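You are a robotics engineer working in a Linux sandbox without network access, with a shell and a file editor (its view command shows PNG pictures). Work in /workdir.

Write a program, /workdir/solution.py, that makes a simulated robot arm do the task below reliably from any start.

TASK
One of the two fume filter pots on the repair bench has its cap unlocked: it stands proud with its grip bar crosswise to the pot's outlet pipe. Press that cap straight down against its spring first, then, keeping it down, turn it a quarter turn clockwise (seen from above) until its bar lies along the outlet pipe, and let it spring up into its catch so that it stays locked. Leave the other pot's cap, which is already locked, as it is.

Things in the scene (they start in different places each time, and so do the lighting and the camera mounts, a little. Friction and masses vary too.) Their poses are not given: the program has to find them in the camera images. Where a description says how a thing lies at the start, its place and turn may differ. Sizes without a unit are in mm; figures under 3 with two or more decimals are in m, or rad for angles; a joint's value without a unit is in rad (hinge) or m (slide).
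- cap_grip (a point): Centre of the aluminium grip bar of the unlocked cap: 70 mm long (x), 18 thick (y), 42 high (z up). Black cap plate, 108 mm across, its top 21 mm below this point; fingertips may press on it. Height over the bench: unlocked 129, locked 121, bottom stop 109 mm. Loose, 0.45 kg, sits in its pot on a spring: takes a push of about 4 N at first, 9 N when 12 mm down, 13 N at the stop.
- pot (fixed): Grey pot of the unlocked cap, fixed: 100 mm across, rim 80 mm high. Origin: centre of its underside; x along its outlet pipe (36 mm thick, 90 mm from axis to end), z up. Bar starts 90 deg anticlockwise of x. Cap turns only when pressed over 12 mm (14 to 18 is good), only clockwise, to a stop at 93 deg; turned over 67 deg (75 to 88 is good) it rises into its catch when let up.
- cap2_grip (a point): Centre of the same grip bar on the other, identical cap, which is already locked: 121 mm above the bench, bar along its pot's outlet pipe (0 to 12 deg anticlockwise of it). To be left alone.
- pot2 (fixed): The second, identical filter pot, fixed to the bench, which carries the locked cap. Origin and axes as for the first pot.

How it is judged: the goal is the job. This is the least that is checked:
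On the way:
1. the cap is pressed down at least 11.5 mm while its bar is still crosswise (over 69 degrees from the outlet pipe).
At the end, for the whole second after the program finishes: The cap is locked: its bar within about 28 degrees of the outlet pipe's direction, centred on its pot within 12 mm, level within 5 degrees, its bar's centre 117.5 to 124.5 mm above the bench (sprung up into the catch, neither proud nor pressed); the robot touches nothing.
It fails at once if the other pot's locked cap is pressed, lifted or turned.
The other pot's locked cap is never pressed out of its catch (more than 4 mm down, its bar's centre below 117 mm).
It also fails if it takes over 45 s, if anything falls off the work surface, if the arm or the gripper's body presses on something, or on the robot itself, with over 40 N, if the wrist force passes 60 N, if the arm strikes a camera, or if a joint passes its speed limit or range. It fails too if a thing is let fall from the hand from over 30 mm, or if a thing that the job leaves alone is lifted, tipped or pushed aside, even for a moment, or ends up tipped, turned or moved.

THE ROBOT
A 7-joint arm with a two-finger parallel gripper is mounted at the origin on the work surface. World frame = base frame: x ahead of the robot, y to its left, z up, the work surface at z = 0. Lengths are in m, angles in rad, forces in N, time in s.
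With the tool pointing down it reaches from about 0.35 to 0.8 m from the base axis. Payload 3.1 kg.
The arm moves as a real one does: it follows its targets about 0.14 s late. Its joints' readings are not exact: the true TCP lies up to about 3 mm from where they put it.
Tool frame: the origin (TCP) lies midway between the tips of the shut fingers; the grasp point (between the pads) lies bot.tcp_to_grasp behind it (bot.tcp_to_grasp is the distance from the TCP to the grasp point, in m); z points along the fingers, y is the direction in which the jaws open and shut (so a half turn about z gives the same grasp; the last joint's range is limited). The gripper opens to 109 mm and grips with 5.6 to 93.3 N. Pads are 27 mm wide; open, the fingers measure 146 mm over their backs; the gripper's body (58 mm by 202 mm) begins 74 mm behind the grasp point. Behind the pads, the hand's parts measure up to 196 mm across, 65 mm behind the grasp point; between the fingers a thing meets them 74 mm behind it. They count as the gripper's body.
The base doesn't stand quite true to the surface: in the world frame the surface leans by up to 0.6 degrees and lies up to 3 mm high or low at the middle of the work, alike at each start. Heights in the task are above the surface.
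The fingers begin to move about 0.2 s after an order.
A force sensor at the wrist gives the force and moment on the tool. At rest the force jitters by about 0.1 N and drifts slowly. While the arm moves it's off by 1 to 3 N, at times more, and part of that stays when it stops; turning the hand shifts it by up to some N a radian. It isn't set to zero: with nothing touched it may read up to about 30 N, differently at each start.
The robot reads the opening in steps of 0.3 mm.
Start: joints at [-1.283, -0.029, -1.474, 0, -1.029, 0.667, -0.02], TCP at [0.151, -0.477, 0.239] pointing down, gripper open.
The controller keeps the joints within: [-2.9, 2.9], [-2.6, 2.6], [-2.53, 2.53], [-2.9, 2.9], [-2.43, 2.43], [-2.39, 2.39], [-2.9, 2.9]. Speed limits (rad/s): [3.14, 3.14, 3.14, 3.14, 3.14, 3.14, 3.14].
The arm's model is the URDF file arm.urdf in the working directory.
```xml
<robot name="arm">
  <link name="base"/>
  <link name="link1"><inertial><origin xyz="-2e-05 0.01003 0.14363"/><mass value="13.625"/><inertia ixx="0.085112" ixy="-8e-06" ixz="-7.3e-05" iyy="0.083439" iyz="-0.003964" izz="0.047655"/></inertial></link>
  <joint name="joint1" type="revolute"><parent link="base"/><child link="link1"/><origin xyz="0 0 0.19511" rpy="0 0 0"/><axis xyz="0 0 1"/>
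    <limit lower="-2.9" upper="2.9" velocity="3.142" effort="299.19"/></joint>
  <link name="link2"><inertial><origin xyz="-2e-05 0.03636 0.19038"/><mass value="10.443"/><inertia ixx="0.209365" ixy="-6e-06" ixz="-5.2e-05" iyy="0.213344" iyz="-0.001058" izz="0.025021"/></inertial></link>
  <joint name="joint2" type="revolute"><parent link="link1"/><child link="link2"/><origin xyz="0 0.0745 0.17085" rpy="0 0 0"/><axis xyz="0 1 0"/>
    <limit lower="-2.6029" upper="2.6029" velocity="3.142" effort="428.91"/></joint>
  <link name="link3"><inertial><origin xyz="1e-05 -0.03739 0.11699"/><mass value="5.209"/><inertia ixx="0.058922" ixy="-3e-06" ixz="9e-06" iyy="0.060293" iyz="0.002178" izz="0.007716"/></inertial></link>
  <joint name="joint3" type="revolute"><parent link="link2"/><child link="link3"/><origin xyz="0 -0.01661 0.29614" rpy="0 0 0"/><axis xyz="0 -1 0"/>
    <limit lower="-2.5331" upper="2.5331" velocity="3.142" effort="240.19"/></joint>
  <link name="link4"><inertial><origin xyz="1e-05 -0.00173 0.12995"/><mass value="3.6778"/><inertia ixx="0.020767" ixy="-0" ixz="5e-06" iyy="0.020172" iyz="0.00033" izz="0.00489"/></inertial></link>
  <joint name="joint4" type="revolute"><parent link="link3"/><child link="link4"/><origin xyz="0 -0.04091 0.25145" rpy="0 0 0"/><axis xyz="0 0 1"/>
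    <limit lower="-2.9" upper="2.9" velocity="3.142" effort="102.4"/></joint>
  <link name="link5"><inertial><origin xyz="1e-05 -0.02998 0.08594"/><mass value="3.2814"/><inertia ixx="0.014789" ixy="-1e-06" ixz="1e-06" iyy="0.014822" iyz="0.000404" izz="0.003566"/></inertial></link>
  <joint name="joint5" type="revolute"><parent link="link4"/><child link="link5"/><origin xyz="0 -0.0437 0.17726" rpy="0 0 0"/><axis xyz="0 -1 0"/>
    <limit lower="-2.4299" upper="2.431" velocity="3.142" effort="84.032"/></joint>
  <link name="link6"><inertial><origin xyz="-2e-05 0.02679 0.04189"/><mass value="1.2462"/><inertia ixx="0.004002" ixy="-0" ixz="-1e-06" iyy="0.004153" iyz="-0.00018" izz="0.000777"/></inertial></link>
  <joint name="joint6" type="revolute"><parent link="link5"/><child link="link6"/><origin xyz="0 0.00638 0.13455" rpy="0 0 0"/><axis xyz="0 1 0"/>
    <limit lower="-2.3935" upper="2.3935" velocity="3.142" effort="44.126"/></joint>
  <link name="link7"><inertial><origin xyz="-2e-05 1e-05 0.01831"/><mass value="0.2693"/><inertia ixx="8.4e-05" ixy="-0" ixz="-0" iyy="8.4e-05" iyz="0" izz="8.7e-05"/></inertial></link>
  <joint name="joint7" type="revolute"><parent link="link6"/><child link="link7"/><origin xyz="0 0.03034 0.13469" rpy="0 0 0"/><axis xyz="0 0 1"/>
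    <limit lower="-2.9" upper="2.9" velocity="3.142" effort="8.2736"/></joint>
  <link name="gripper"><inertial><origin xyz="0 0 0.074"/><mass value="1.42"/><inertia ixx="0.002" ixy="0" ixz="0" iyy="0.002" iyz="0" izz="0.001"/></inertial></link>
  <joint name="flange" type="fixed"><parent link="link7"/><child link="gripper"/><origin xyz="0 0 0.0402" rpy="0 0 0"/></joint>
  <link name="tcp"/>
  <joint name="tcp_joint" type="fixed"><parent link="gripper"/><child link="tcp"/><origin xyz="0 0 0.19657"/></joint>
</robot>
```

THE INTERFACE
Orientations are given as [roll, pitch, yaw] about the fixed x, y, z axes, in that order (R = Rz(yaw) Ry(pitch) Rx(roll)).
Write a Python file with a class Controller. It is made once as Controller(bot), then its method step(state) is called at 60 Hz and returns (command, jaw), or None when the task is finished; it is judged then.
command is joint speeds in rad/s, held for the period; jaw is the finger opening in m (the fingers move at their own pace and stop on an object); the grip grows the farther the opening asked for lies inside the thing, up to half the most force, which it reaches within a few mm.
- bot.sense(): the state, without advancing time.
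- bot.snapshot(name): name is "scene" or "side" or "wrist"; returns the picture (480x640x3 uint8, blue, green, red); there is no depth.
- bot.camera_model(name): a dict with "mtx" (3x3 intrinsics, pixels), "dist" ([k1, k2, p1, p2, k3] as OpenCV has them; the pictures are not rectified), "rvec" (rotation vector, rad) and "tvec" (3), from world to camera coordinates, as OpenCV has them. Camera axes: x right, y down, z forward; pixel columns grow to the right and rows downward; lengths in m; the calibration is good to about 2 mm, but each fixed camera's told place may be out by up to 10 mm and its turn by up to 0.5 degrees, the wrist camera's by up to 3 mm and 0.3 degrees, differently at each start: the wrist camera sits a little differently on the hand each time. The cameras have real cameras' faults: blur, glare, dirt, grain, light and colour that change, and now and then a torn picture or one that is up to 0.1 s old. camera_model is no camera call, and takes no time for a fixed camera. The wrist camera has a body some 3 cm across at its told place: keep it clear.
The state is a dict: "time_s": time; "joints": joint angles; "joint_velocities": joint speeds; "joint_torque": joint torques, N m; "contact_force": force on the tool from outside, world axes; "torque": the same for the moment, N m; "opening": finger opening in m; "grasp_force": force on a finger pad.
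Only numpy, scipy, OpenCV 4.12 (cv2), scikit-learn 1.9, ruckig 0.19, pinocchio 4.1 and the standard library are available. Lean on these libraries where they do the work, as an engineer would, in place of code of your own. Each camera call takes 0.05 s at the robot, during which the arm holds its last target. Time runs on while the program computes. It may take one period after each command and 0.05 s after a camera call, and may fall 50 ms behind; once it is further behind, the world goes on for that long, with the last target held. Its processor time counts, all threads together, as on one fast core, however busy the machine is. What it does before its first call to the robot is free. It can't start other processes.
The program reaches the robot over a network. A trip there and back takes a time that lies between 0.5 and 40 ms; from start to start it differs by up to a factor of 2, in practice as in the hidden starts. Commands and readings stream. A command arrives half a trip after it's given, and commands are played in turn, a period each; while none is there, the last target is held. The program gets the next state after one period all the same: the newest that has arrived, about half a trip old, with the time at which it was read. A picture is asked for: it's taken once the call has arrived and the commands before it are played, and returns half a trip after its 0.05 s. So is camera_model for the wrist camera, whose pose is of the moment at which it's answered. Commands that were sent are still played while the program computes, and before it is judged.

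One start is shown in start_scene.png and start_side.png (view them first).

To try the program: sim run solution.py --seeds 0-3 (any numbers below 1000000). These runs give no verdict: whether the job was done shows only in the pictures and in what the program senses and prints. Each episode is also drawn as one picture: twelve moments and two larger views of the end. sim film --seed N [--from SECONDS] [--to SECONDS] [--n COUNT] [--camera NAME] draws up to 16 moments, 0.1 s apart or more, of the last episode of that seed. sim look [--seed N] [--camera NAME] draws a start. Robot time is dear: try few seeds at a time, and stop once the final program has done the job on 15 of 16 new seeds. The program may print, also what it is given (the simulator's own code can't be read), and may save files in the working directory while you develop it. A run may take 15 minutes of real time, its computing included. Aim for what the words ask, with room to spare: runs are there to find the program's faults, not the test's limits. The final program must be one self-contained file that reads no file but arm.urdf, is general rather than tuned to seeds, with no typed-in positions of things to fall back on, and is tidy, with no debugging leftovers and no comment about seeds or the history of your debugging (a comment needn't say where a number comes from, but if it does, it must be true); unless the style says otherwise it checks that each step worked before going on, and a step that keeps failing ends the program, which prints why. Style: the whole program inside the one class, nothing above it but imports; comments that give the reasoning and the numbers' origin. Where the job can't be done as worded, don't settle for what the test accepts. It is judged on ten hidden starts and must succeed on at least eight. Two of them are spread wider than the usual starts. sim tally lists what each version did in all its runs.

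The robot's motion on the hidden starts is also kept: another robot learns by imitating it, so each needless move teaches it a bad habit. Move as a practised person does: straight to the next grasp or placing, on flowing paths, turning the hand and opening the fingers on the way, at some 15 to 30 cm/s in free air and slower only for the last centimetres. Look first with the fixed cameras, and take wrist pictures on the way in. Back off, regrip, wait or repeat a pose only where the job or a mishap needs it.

View /workdir/start_scene.png

View /workdir/start_side.png

```bash
cd /workdir; ls -la; sim --help; cat arm.urdf | head -50; nproc
```

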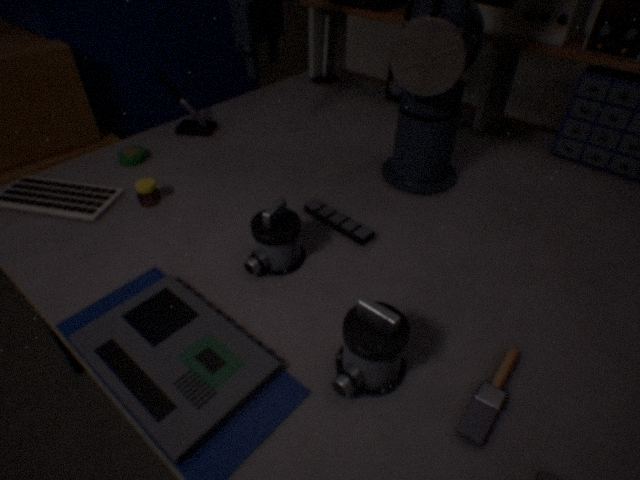

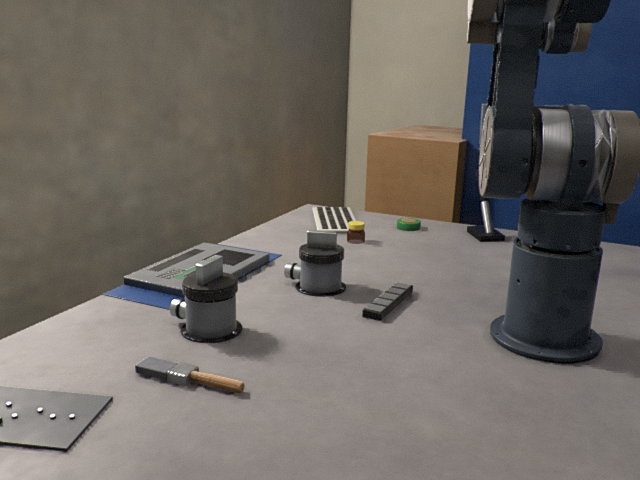

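```text
total 892
drwxr-xr-x  3 agent agent   4096 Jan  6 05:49 .
drwxr-xr-x 23 root  root    4096 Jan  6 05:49 ..
-rw-r--r--  1 agent agent   3497 Jan  1  1970 arm.urdf
drwxr-xr-x  2 agent agent   4096 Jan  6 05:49 pics
-rw-r--r--  1 agent agent 486495 Jan  1  1970 start_scene.png
-rw-r--r--  1 agent agent 405849 Jan  1  1970 start_side.png
usage: sim [-h] {run,look,film,tally} ...

positional arguments:
  {run,look,film,tally}

options:
  -h, --help            show this help message and exit
<robot name="arm">
  <link name="base"/>
  <link name="link1"><inertial><origin xyz="-2e-05 0.01003 0.14363"/><mass value="13.625"/><inertia ixx="0.085112" ixy="-8e-06" ixz="-7.3e-05" iyy="0.083439" iyz="-0.003964" izz="0.047655"/></inertial></link>
  <joint name="joint1" type="revolute"><parent link="base"/><child link="link1"/><origin xyz="0 0 0.19511" rpy="0 0 0"/><axis xyz="0 0 1"/>
    <limit lower="-2.9" upper="2.9" velocity="3.142" effort="299.19"/></joint>
  <link name="link2"><inertial><origin xyz="-2e-05 0.03636 0.19038"/><mass value="10.443"/><inertia ixx="0.209365" ixy="-6e-06" ixz="-5.2e-05" iyy="0.213344" iyz="-0.001058" izz="0.025021"/></inertial></link>
  <joint name="joint2" type="revolute"><parent link="link1"/><child link="link2"/><origin xyz="0 0.0745 0.17085" rpy="0 0 0"/><axis xyz="0 1 0"/>
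    <limit lower="-2.6029" upper="2.6029" velocity="3.142" effort="428.91"/></joint>
  <link name="link3"><inertial><origin xyz="1e-05 -0.03739 0.11699"/><mass value="5.209"/><inertia ixx="0.058922" ixy="-3e-06" ixz="9e-06" iyy="0.060293" iyz="0.002178" izz="0.007716"/></inertial></link>
  <joint name="joint3" type="revolute"><parent link="link2"/><child link="link3"/><origin xyz="0 -0.01661 0.29614" rpy="0 0 0"/><axis xyz="0 -1 0"/>
    <limit lower="-2.5331" upper="2.5331" velocity="3.142" effort="240.19"/></joint>
  <link name="link4"><inertial><origin xyz="1e-05 -0.00173 0.12995"/><mass value="3.6778"/><inertia ixx="0.020767" ixy="-0" ixz="5e-06" iyy="0.020172" iyz="0.00033" izz="0.00489"/></inertial></link>
  <joint name="joint4" type="revolute"><parent link="link3"/><child link="link4"/><origin xyz="0 -0.04091 0.25145" rpy="0 0 0"/><axis xyz="0 0 1"/>
    <limit lower="-2.9" upper="2.9" velocity="3.142" effort="102.4"/></joint>
  <link name="link5"><inertial><origin xyz="1e-05 -0.02998 0.08594"/><mass value="3.2814"/><inertia ixx="0.014789" ixy="-1e-06" ixz="1e-06" iyy="0.014822" iyz="0.000404" izz="0.003566"/></inertial></link>
  <joint name="joint5" type="revolute"><parent link="link4"/><child link="link5"/><origin xyz="0 -0.0437 0.17726" rpy="0 0 0"/><axis xyz="0 -1 0"/>
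    <limit lower="-2.4299" upper="2.431" velocity="3.142" effort="84.032"/></joint>
  <link name="link6"><inertial><origin xyz="-2e-05 0.02679 0.04189"/><mass value="1.2462"/><inertia ixx="0.004002" ixy="-0" ixz="-1e-06" iyy="0.004153" iyz="-0.00018" izz="0.000777"/></inertial></link>
  <joint name="joint6" type="revolute"><parent link="link5"/><child link="link6"/><origin xyz="0 0.00638 0.13455" rpy="0 0 0"/><axis xyz="0 1 0"/>
    <limit lower="-2.3935" upper="2.3935" velocity="3.142" effort="44.126"/></joint>
  <link name="link7"><inertial><origin xyz="-2e-05 1e-05 0.01831"/><mass value="0.2693"/><inertia ixx="8.4e-05" ixy="-0" ixz="-0" iyy="8.4e-05" iyz="0" izz="8.7e-05"/></inertial></link>
  <joint name="joint7" type="revolute"><parent link="link6"/><child link="link7"/><origin xyz="0 0.03034 0.13469" rpy="0 0 0"/><axis xyz="0 0 1"/>
    <limit lower="-2.9" upper="2.9" velocity="3.142" effort="8.2736"/></joint>
  <link name="gripper"><inertial><origin xyz="0 0 0.074"/><mass value="1.42"/><inertia ixx="0.002" ixy="0" ixz="0" iyy="0.002" iyz="0" izz="0.001"/></inertial></link>
  <joint name="flange" type="fixed"><parent link="link7"/><child link="gripper"/><origin xyz="0 0 0.0402" rpy="0 0 0"/></joint>
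  <link name="tcp"/>
  <joint name="tcp_joint" type="fixed"><parent link="gripper"/><child link="tcp"/><origin xyz="0 0 0.19657"/></joint>
</robot>4
```

```bash
cd /workdir; for c in run look film tally; do sim $c --help; done; ls pics; python -c "import sys;print(sys.version)"; pip list 2>/dev/null
```

```text
usage: sim run [-h] [--seeds SEEDS] [--film] program

positional arguments:
  program

options:
  -h, --help     show this help message and exit
  --seeds SEEDS
  --film
usage: sim look [-h] [--seed SEED] [--camera CAMERA]

options:
  -h, --help       show this help message and exit
  --seed SEED
  --camera CAMERA
usage: sim film [-h] [--seed SEED] [--from START] [--to STOP] [--n N]
                [--camera CAMERA]

options:
  -h, --help       show this help message and exit
  --seed SEED
  --from START
  --to STOP
  --n N
  --camera CAMERA
usage: sim tally [-h] [program]

positional arguments:
  program

options:
  -h, --help  show this help message and exit
3.13.15 (main, Aug  5 2026, 12:25:43) [GCC 15.3.0]
```

```bash
cd /workdir; mkdir -p data dev; cat > dev/probe.py <<'E'
import numpy as np, pickle, os, time
class Controller:
    def __init__(s,bot):
        s.bot=bot
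    def step(s,st):
        b=s.bot; d={'st':st}
        print(st, b.tcp_to_grasp, [a for a in dir(b) if a[0]!='_'])
        for n in ('scene','side','wrist'):
            d[n]=[b.snapshot(n) for _ in range(3)]
            d[n+'_m']=b.camera_model(n)
            print(n,d[n+'_m'],b.sense()['time_s'])
        pickle.dump(d,open('/workdir/data/p_%d.pkl'%(time.time()*1000),'wb'))
        return None
E
sim run dev/probe.py --seeds 0-5; ls data pics
```

```text
seed 0: ran (1.82 s)
  peaks (forces smoothed over 0.04 s; joint_speed as a share of its limit): {'wrist_N': 0.06, 'joint_speed': 0.0}
  printed:
    {'time_s': 0.0, 'joints': array([-1.28305760e+00, -2.17962581e-02, -1.47455856e+00,  1.38781046e-03,
           -1.03176773e+00,  6.67262783e-01, -1.99846623e-02]), 'joint_velocities': array([-0.00350469, -0.00152748, -0.0025146 , -0.00011096,  0.00226403,
            0.00602431,  0.00023897]), 'joint_torque': array([ 2.23746107e-01, -4.90498632e+01,  5.30067003e+01, -2.61655297e+00,
            3.81289772e+00, -1.07092621e-01,  1.41437867e-02]), 'contact_force': array([  7.23517416,  14.16851266, -23.74900349]), 'torque': array([ 0.47739062, -0.48109312, -0.14267988]), 'grasp_force': 0.0, 'opening': 0.109495} 0.0115 ['PlanningError', 'camera_model', 'sense', 'snapshot', 'tcp_to_grasp']
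    scene {'mtx': array([[429.8,   0. , 320.5],
           [  0. , 429.6, 239.9],
           [  0. ,   0. ,   1. ]]), 'dist': array([-0.028 ,  0.0185,  0.    ,  0.    ,  0.    ]), 'rvec': array([ 1.04655698,  2.34155516, -1.07660592]), 'tvec': array([ 0.28627127, -0.17165013,  1.27266757])} 0.175
    side {'mtx': array([[608.53333333,   0.        , 325.76666667],
           [  0.        , 608.53333333, 255.5       ],
           [  0.        ,   0.        ,   1.        ]]), 'dist': array([-0.0007,  0.    ,  0.    ,  0.    ,  0.    ]), 'rvec': array([ 0.51178629, -2.30503628,  1.70742014]), 'tvec': array([0.46058508, 0.14962997, 1.22607035])} 0.3417
    wrist {'mtx': array([[388.8 ,   0.  , 320.45],
           [  0.  , 388.44, 241.48],
           [  0.  ,   0.  ,   1.  ]]), 'dist': array([-0.05332,  0.06138, -0.0001 ,  0.00027, -0.02009]), 'rvec': array([-0.47278679,  3.04581525,  0.37694855]), 'tvec': array([-0.01389922,  0.45124949,  0.53698783])} 0.525
seed 1: ran (1.81 s)
  peaks (forces smoothed over 0.04 s; joint_speed as a share of its limit): {'wrist_N': 0.06, 'joint_speed': 0.0}
  printed:
    {'time_s': 0.0, 'joints': array([-1.28304785e+00, -2.17873247e-02, -1.47457215e+00,  1.37810747e-03,
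           -1.03176498e+00,  6.67288567e-01, -2.00039297e-02]), 'joint_velocities': array([-0.00296306, -0.00015193,  0.00455204,  0.00309331,  0.00272897,
            0.00321282,  0.00130013]), 'joint_torque': array([ 2.25778477e-01, -4.90347404e+01,  5.30139704e+01, -2.59855102e+00,
            3.82636888e+00, -1.01284422e-01,  1.39070050e-02]), 'contact_force': array([  2.18245051, -13.32009202,  -6.11895183]), 'torque': array([-0.16569355, -0.01721952, -0.03096995]), 'grasp_force': 0.0, 'opening': 0.109495} 0.0115 ['PlanningError', 'camera_model', 'sense', 'snapshot', 'tcp_to_grasp']
    scene {'mtx': array([[429.8,   0. , 320.5],
           [  0. , 429.6, 239.9],
           [  0. ,   0. ,   1. ]]), 'dist': array([-0.028 ,  0.0185,  0.    ,  0.    ,  0.    ]), 'rvec': array([ 1.0811642 ,  2.30595374, -1.08029347]), 'tvec': array([ 0.27021518, -0.1889529 ,  1.24708658])} 0.1667
    side {'mtx': array([[608.53333333,   0.        , 325.76666667],
           [  0.        , 608.53333333, 255.5       ],
           [  0.        ,   0.        ,   1.        ]]), 'dist': array([-0.0007,  0.    ,  0.    ,  0.    ,  0.    ]), 'rvec': array([ 0.45629458, -2.30675136,  1.68583772]), 'tvec': array([0.466053  , 0.13438742, 1.24566492])} 0.3333
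    wrist {'mtx': array([[388.8 ,   0.  , 320.45],
           [  0.  , 388.44, 241.48],
           [  0.  ,   0.  ,   1.  ]]), 'dist': array([-0.05332,  0.06138, -0.0001 ,  0.00027, -0.02009]), 'rvec': array([-0.47278851,  3.04581609,  0.37694828]), 'tvec': array([-0.01390011,  0.45124993,  0.53698649])} 0.5083
seed 2: ran (1.81 s)
  peaks (forces smoothed over 0.04 s; joint_speed as a share of its limit): {'wrist_N': 0.06, 'joint_speed': 0.0}
  printed:
    {'time_s': 0.0, 'joints': array([-1.28303473e+00, -2.17869910e-02, -1.47456589e+00,  1.38690144e-03,
           -1.03177559e+00,  6.67296387e-01, -1.99974333e-02]), 'joint_velocities': array([ 0.00250816,  0.00132589,  0.00277263, -0.00281123,  0.00227174,
            0.00132291,  0.00015518]), 'joint_torque': array([ 2.23473287e-01, -4.90486214e+01,  5.29913682e+01, -2.61671793e+00,
            3.81704076e+00, -1.06066261e-01, -2.21386815e-03]), 'contact_force': array([ -0.53860835,  -5.22966663, -20.3309434 ]), 'torque': array([-0.01960677,  0.30392165, -0.07840218]), 'grasp_force': 0.0, 'opening': 0.109495} 0.0115 ['PlanningError', 'camera_model', 'sense', 'snapshot', 'tcp_to_grasp']
    scene {'mtx': array([[429.8,   0. , 320.5],
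           [  0. , 429.6, 239.9],
           [  0. ,   0. ,   1. ]]), 'dist': array([-0.028 ,  0.0185,  0.    ,  0.    ,  0.    ]), 'rvec': array([ 1.06657258,  2.33402782, -1.11414579]), 'tvec': array([ 0.30626904, -0.18479083,  1.27442556])} 0.1667
    side {'mtx': array([[608.53333333,   0.        , 325.76666667],
           [  0.        , 608.53333333, 255.5       ],
           [  0.        ,   0.        ,   1.        ]]), 'dist': array([-0.0007,  0.    ,  0.    ,  0.    ,  0.    ]), 'rvec': array([ 0.49795981, -2.31241155,  1.67970419]), 'tvec': array([0.47644901, 0.15297647, 1.2553693 ])} 0.3333
    wrist {'mtx': array([[388.8 ,   0.  , 320.45],
           [  0.  , 388.44, 241.48],
           [  0.  ,   0.  ,   1.  ]]), 'dist': array([-0.05332,  0.06138, -0.0001 ,  0.00027, -0.02009]), 'rvec': array([-0.47278851,  3.04581609,  0.37694828]), 'tvec': array([-0.0139005 ,  0.45125264,  0.53698511])} 0.5083
seed 3: ran (1.82 s)
  peaks (forces smoothed over 0.04 s; joint_speed as a share of its limit): {'wrist_N': 0.06, 'joint_speed': 0.0}
  printed:
    {'time_s': 0.0, 'joints': array([-1.28304418e+00, -2.17887450e-02, -1.47457562e+00,  1.38579366e-03,
           -1.03175186e+00,  6.67283431e-01, -1.99943595e-02]), 'joint_velocities': array([ 0.00057476,  0.00205691, -0.00017801, -0.00194884,  0.00047726,
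           -0.00185234, -0.00032784]), 'joint_torque': array([ 2.38826829e-01, -4.90421635e+01,  5.29992636e+01, -2.63052883e+00,
            3.81664760e+00, -9.72886322e-02,  1.70631895e-02]), 'contact_force': array([ 6.63071317, -0.13722687,  0.40326605]), 'torque': array([ 0.00030859, -0.08550478, -0.05834906]), 'grasp_force': 0.0, 'opening': 0.109495} 0.0115 ['PlanningError', 'camera_model', 'sense', 'snapshot', 'tcp_to_grasp']
    scene {'mtx': array([[429.8,   0. , 320.5],
           [  0. , 429.6, 239.9],
           [  0. ,   0. ,   1. ]]), 'dist': array([-0.028 ,  0.0185,  0.    ,  0.    ,  0.    ]), 'rvec': array([ 1.06879312,  2.33138607, -1.09844084]), 'tvec': array([ 0.30451119, -0.18483731,  1.27042184])} 0.175
    side {'mtx': array([[608.53333333,   0.        , 325.76666667],
           [  0.        , 608.53333333, 255.5       ],
           [  0.        ,   0.        ,   1.        ]]), 'dist': array([-0.0007,  0.    ,  0.    ,  0.    ,  0.    ]), 'rvec': array([ 0.48732076, -2.28075881,  1.73687158]), 'tvec': array([0.44590844, 0.17268027, 1.25765854])} 0.35
    wrist {'mtx': array([[388.8 ,   0.  , 320.45],
           [  0.  , 388.44, 241.48],
           [  0.  ,   0.  ,   1.  ]]), 'dist': array([-0.05332,  0.06138, -0.0001 ,  0.00027, -0.02009]), 'rvec': array([-0.47278652,  3.0458146 ,  0.37694855]), 'tvec': array([-0.01390031,  0.45124985,  0.53698748])} 0.525
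seed 4: ran (1.82 s)
  peaks (forces smoothed over 0.04 s; joint_speed as a share of its limit): {'wrist_N': 0.06, 'joint_speed': 0.0}
  printed:
    {'time_s': 0.0, 'joints': array([-1.28304555e+00, -2.17869143e-02, -1.47456864e+00,  1.39360990e-03,
           -1.03176295e+00,  6.67282766e-01, -2.00155131e-02]), 'joint_velocities': array([-0.00087167, -0.0016383 , -0.00114751,  0.00076259,  0.00189783,
           -0.00034063, -0.00033744]), 'joint_torque': array([ 2.28900352e-01, -4.90608603e+01,  5.29937373e+01, -2.61394459e+00,
            3.80976807e+00, -8.61574566e-02, -5.87735462e-03]), 'contact_force': array([-16.37696201,  -1.26915643,  -5.01159906]), 'torque': array([-0.00100079,  0.54239017, -0.11213931]), 'grasp_force': 0.0, 'opening': 0.109495} 0.0115 ['PlanningError', 'camera_model', 'sense', 'snapshot', 'tcp_to_grasp']
    scene {'mtx': array([[429.8,   0. , 320.5],
           [  0. , 429.6, 239.9],
           [  0. ,   0. ,   1. ]]), 'dist': array([-0.028 ,  0.0185,  0.    ,  0.    ,  0.    ]), 'rvec': array([ 1.08039576,  2.29470401, -1.11300443]), 'tvec': array([ 0.25856294, -0.16326511,  1.29212644])} 0.1667
    side {'mtx': array([[608.53333333,   0.        , 325.76666667],
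           [  0.        , 608.53333333, 255.5       ],
           [  0.        ,   0.        ,   1.        ]]), 'dist': array([-0.0007,  0.    ,  0.    ,  0.    ,  0.    ]), 'rvec': array([ 0.47171493, -2.3349887 ,  1.69339584]), 'tvec': array([0.44331752, 0.15241928, 1.22964287])} 0.3417
    wrist {'mtx': array([[388.8 ,   0.  , 320.45],
           [  0.  , 388.44, 241.48],
           [  0.  ,   0.  ,   1.  ]]), 'dist': array([-0.05332,  0.06138, -0.0001 ,  0.00027, -0.02009]), 'rvec': array([-0.47278679,  3.04581525,  0.37694855]), 'tvec': array([-0.01390119,  0.45124899,  0.53698644])} 0.5167
seed 5: ran (1.82 s)
  peaks (forces smoothed over 0.04 s; joint_speed as a share of its limit): {'wrist_N': 0.06, 'joint_speed': 0.0}
  printed:
    {'time_s': 0.0, 'joints': array([-1.28304345e+00, -2.17972504e-02, -1.47457117e+00,  1.37092825e-03,
           -1.03176109e+00,  6.67270518e-01, -2.00184655e-02]), 'joint_velocities': array([-0.00161749, -0.00327677,  0.00167927, -0.00016869,  0.0021099 ,
           -0.00427018, -0.00248493]), 'joint_torque': array([ 2.35208017e-01, -4.90645334e+01,  5.30075975e+01, -2.63748975e+00,
            3.80703913e+00, -1.09821974e-01,  2.03151560e-02]), 'contact_force': array([  3.3514186 , -16.70473617,  -3.22680261]), 'torque': array([-0.92924041, -0.2862226 ,  0.52516514]), 'grasp_force': 0.0, 'opening': 0.109495} 0.0115 ['PlanningError', 'camera_model', 'sense', 'snapshot', 'tcp_to_grasp']
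    scene {'mtx': array([[429.8,   0. , 320.5],
           [  0. , 429.6, 239.9],
           [  0. ,   0. ,   1. ]]), 'dist': array([-0.028 ,  0.0185,  0.    ,  0.    ,  0.    ]), 'rvec': array([ 1.00963822,  2.34569915, -1.0967678 ]), 'tvec': array([ 0.32048451, -0.15656503,  1.26071479])} 0.1667
    side {'mtx': array([[608.53333333,   0.        , 325.76666667],
           [  0.        , 608.53333333, 255.5       ],
           [  0.        ,   0.        ,   1.        ]]), 'dist': array([-0.0007,  0.    ,  0.    ,  0.    ,  0.    ]), 'rvec': array([ 0.45400899, -2.28714677,  1.6907163 ]), 'tvec': array([0.46018415, 0.15392433, 1.24567654])} 0.3417
    wrist {'mtx': array([[388.8 ,   0.  , 320.45],
           [  0.  , 388.44, 241.48],
           [  0.  ,   0.  ,   1.  ]]), 'dist': array([-0.05332,  0.06138, -0.0001 ,  0.00027, -0.02009]), 'rvec': array([-0.47278679,  3.04581525,  0.37694855]), 'tvec': array([-0.01390006,  0.45125224,  0.53698607])} 0.5167
6 run
data:
p_1799214613428.pkl
p_1799214614253.pkl
p_1799214614393.pkl
p_1799214614539.pkl
p_1799214621726.pkl
p_1799214621845.pkl

pics:
```

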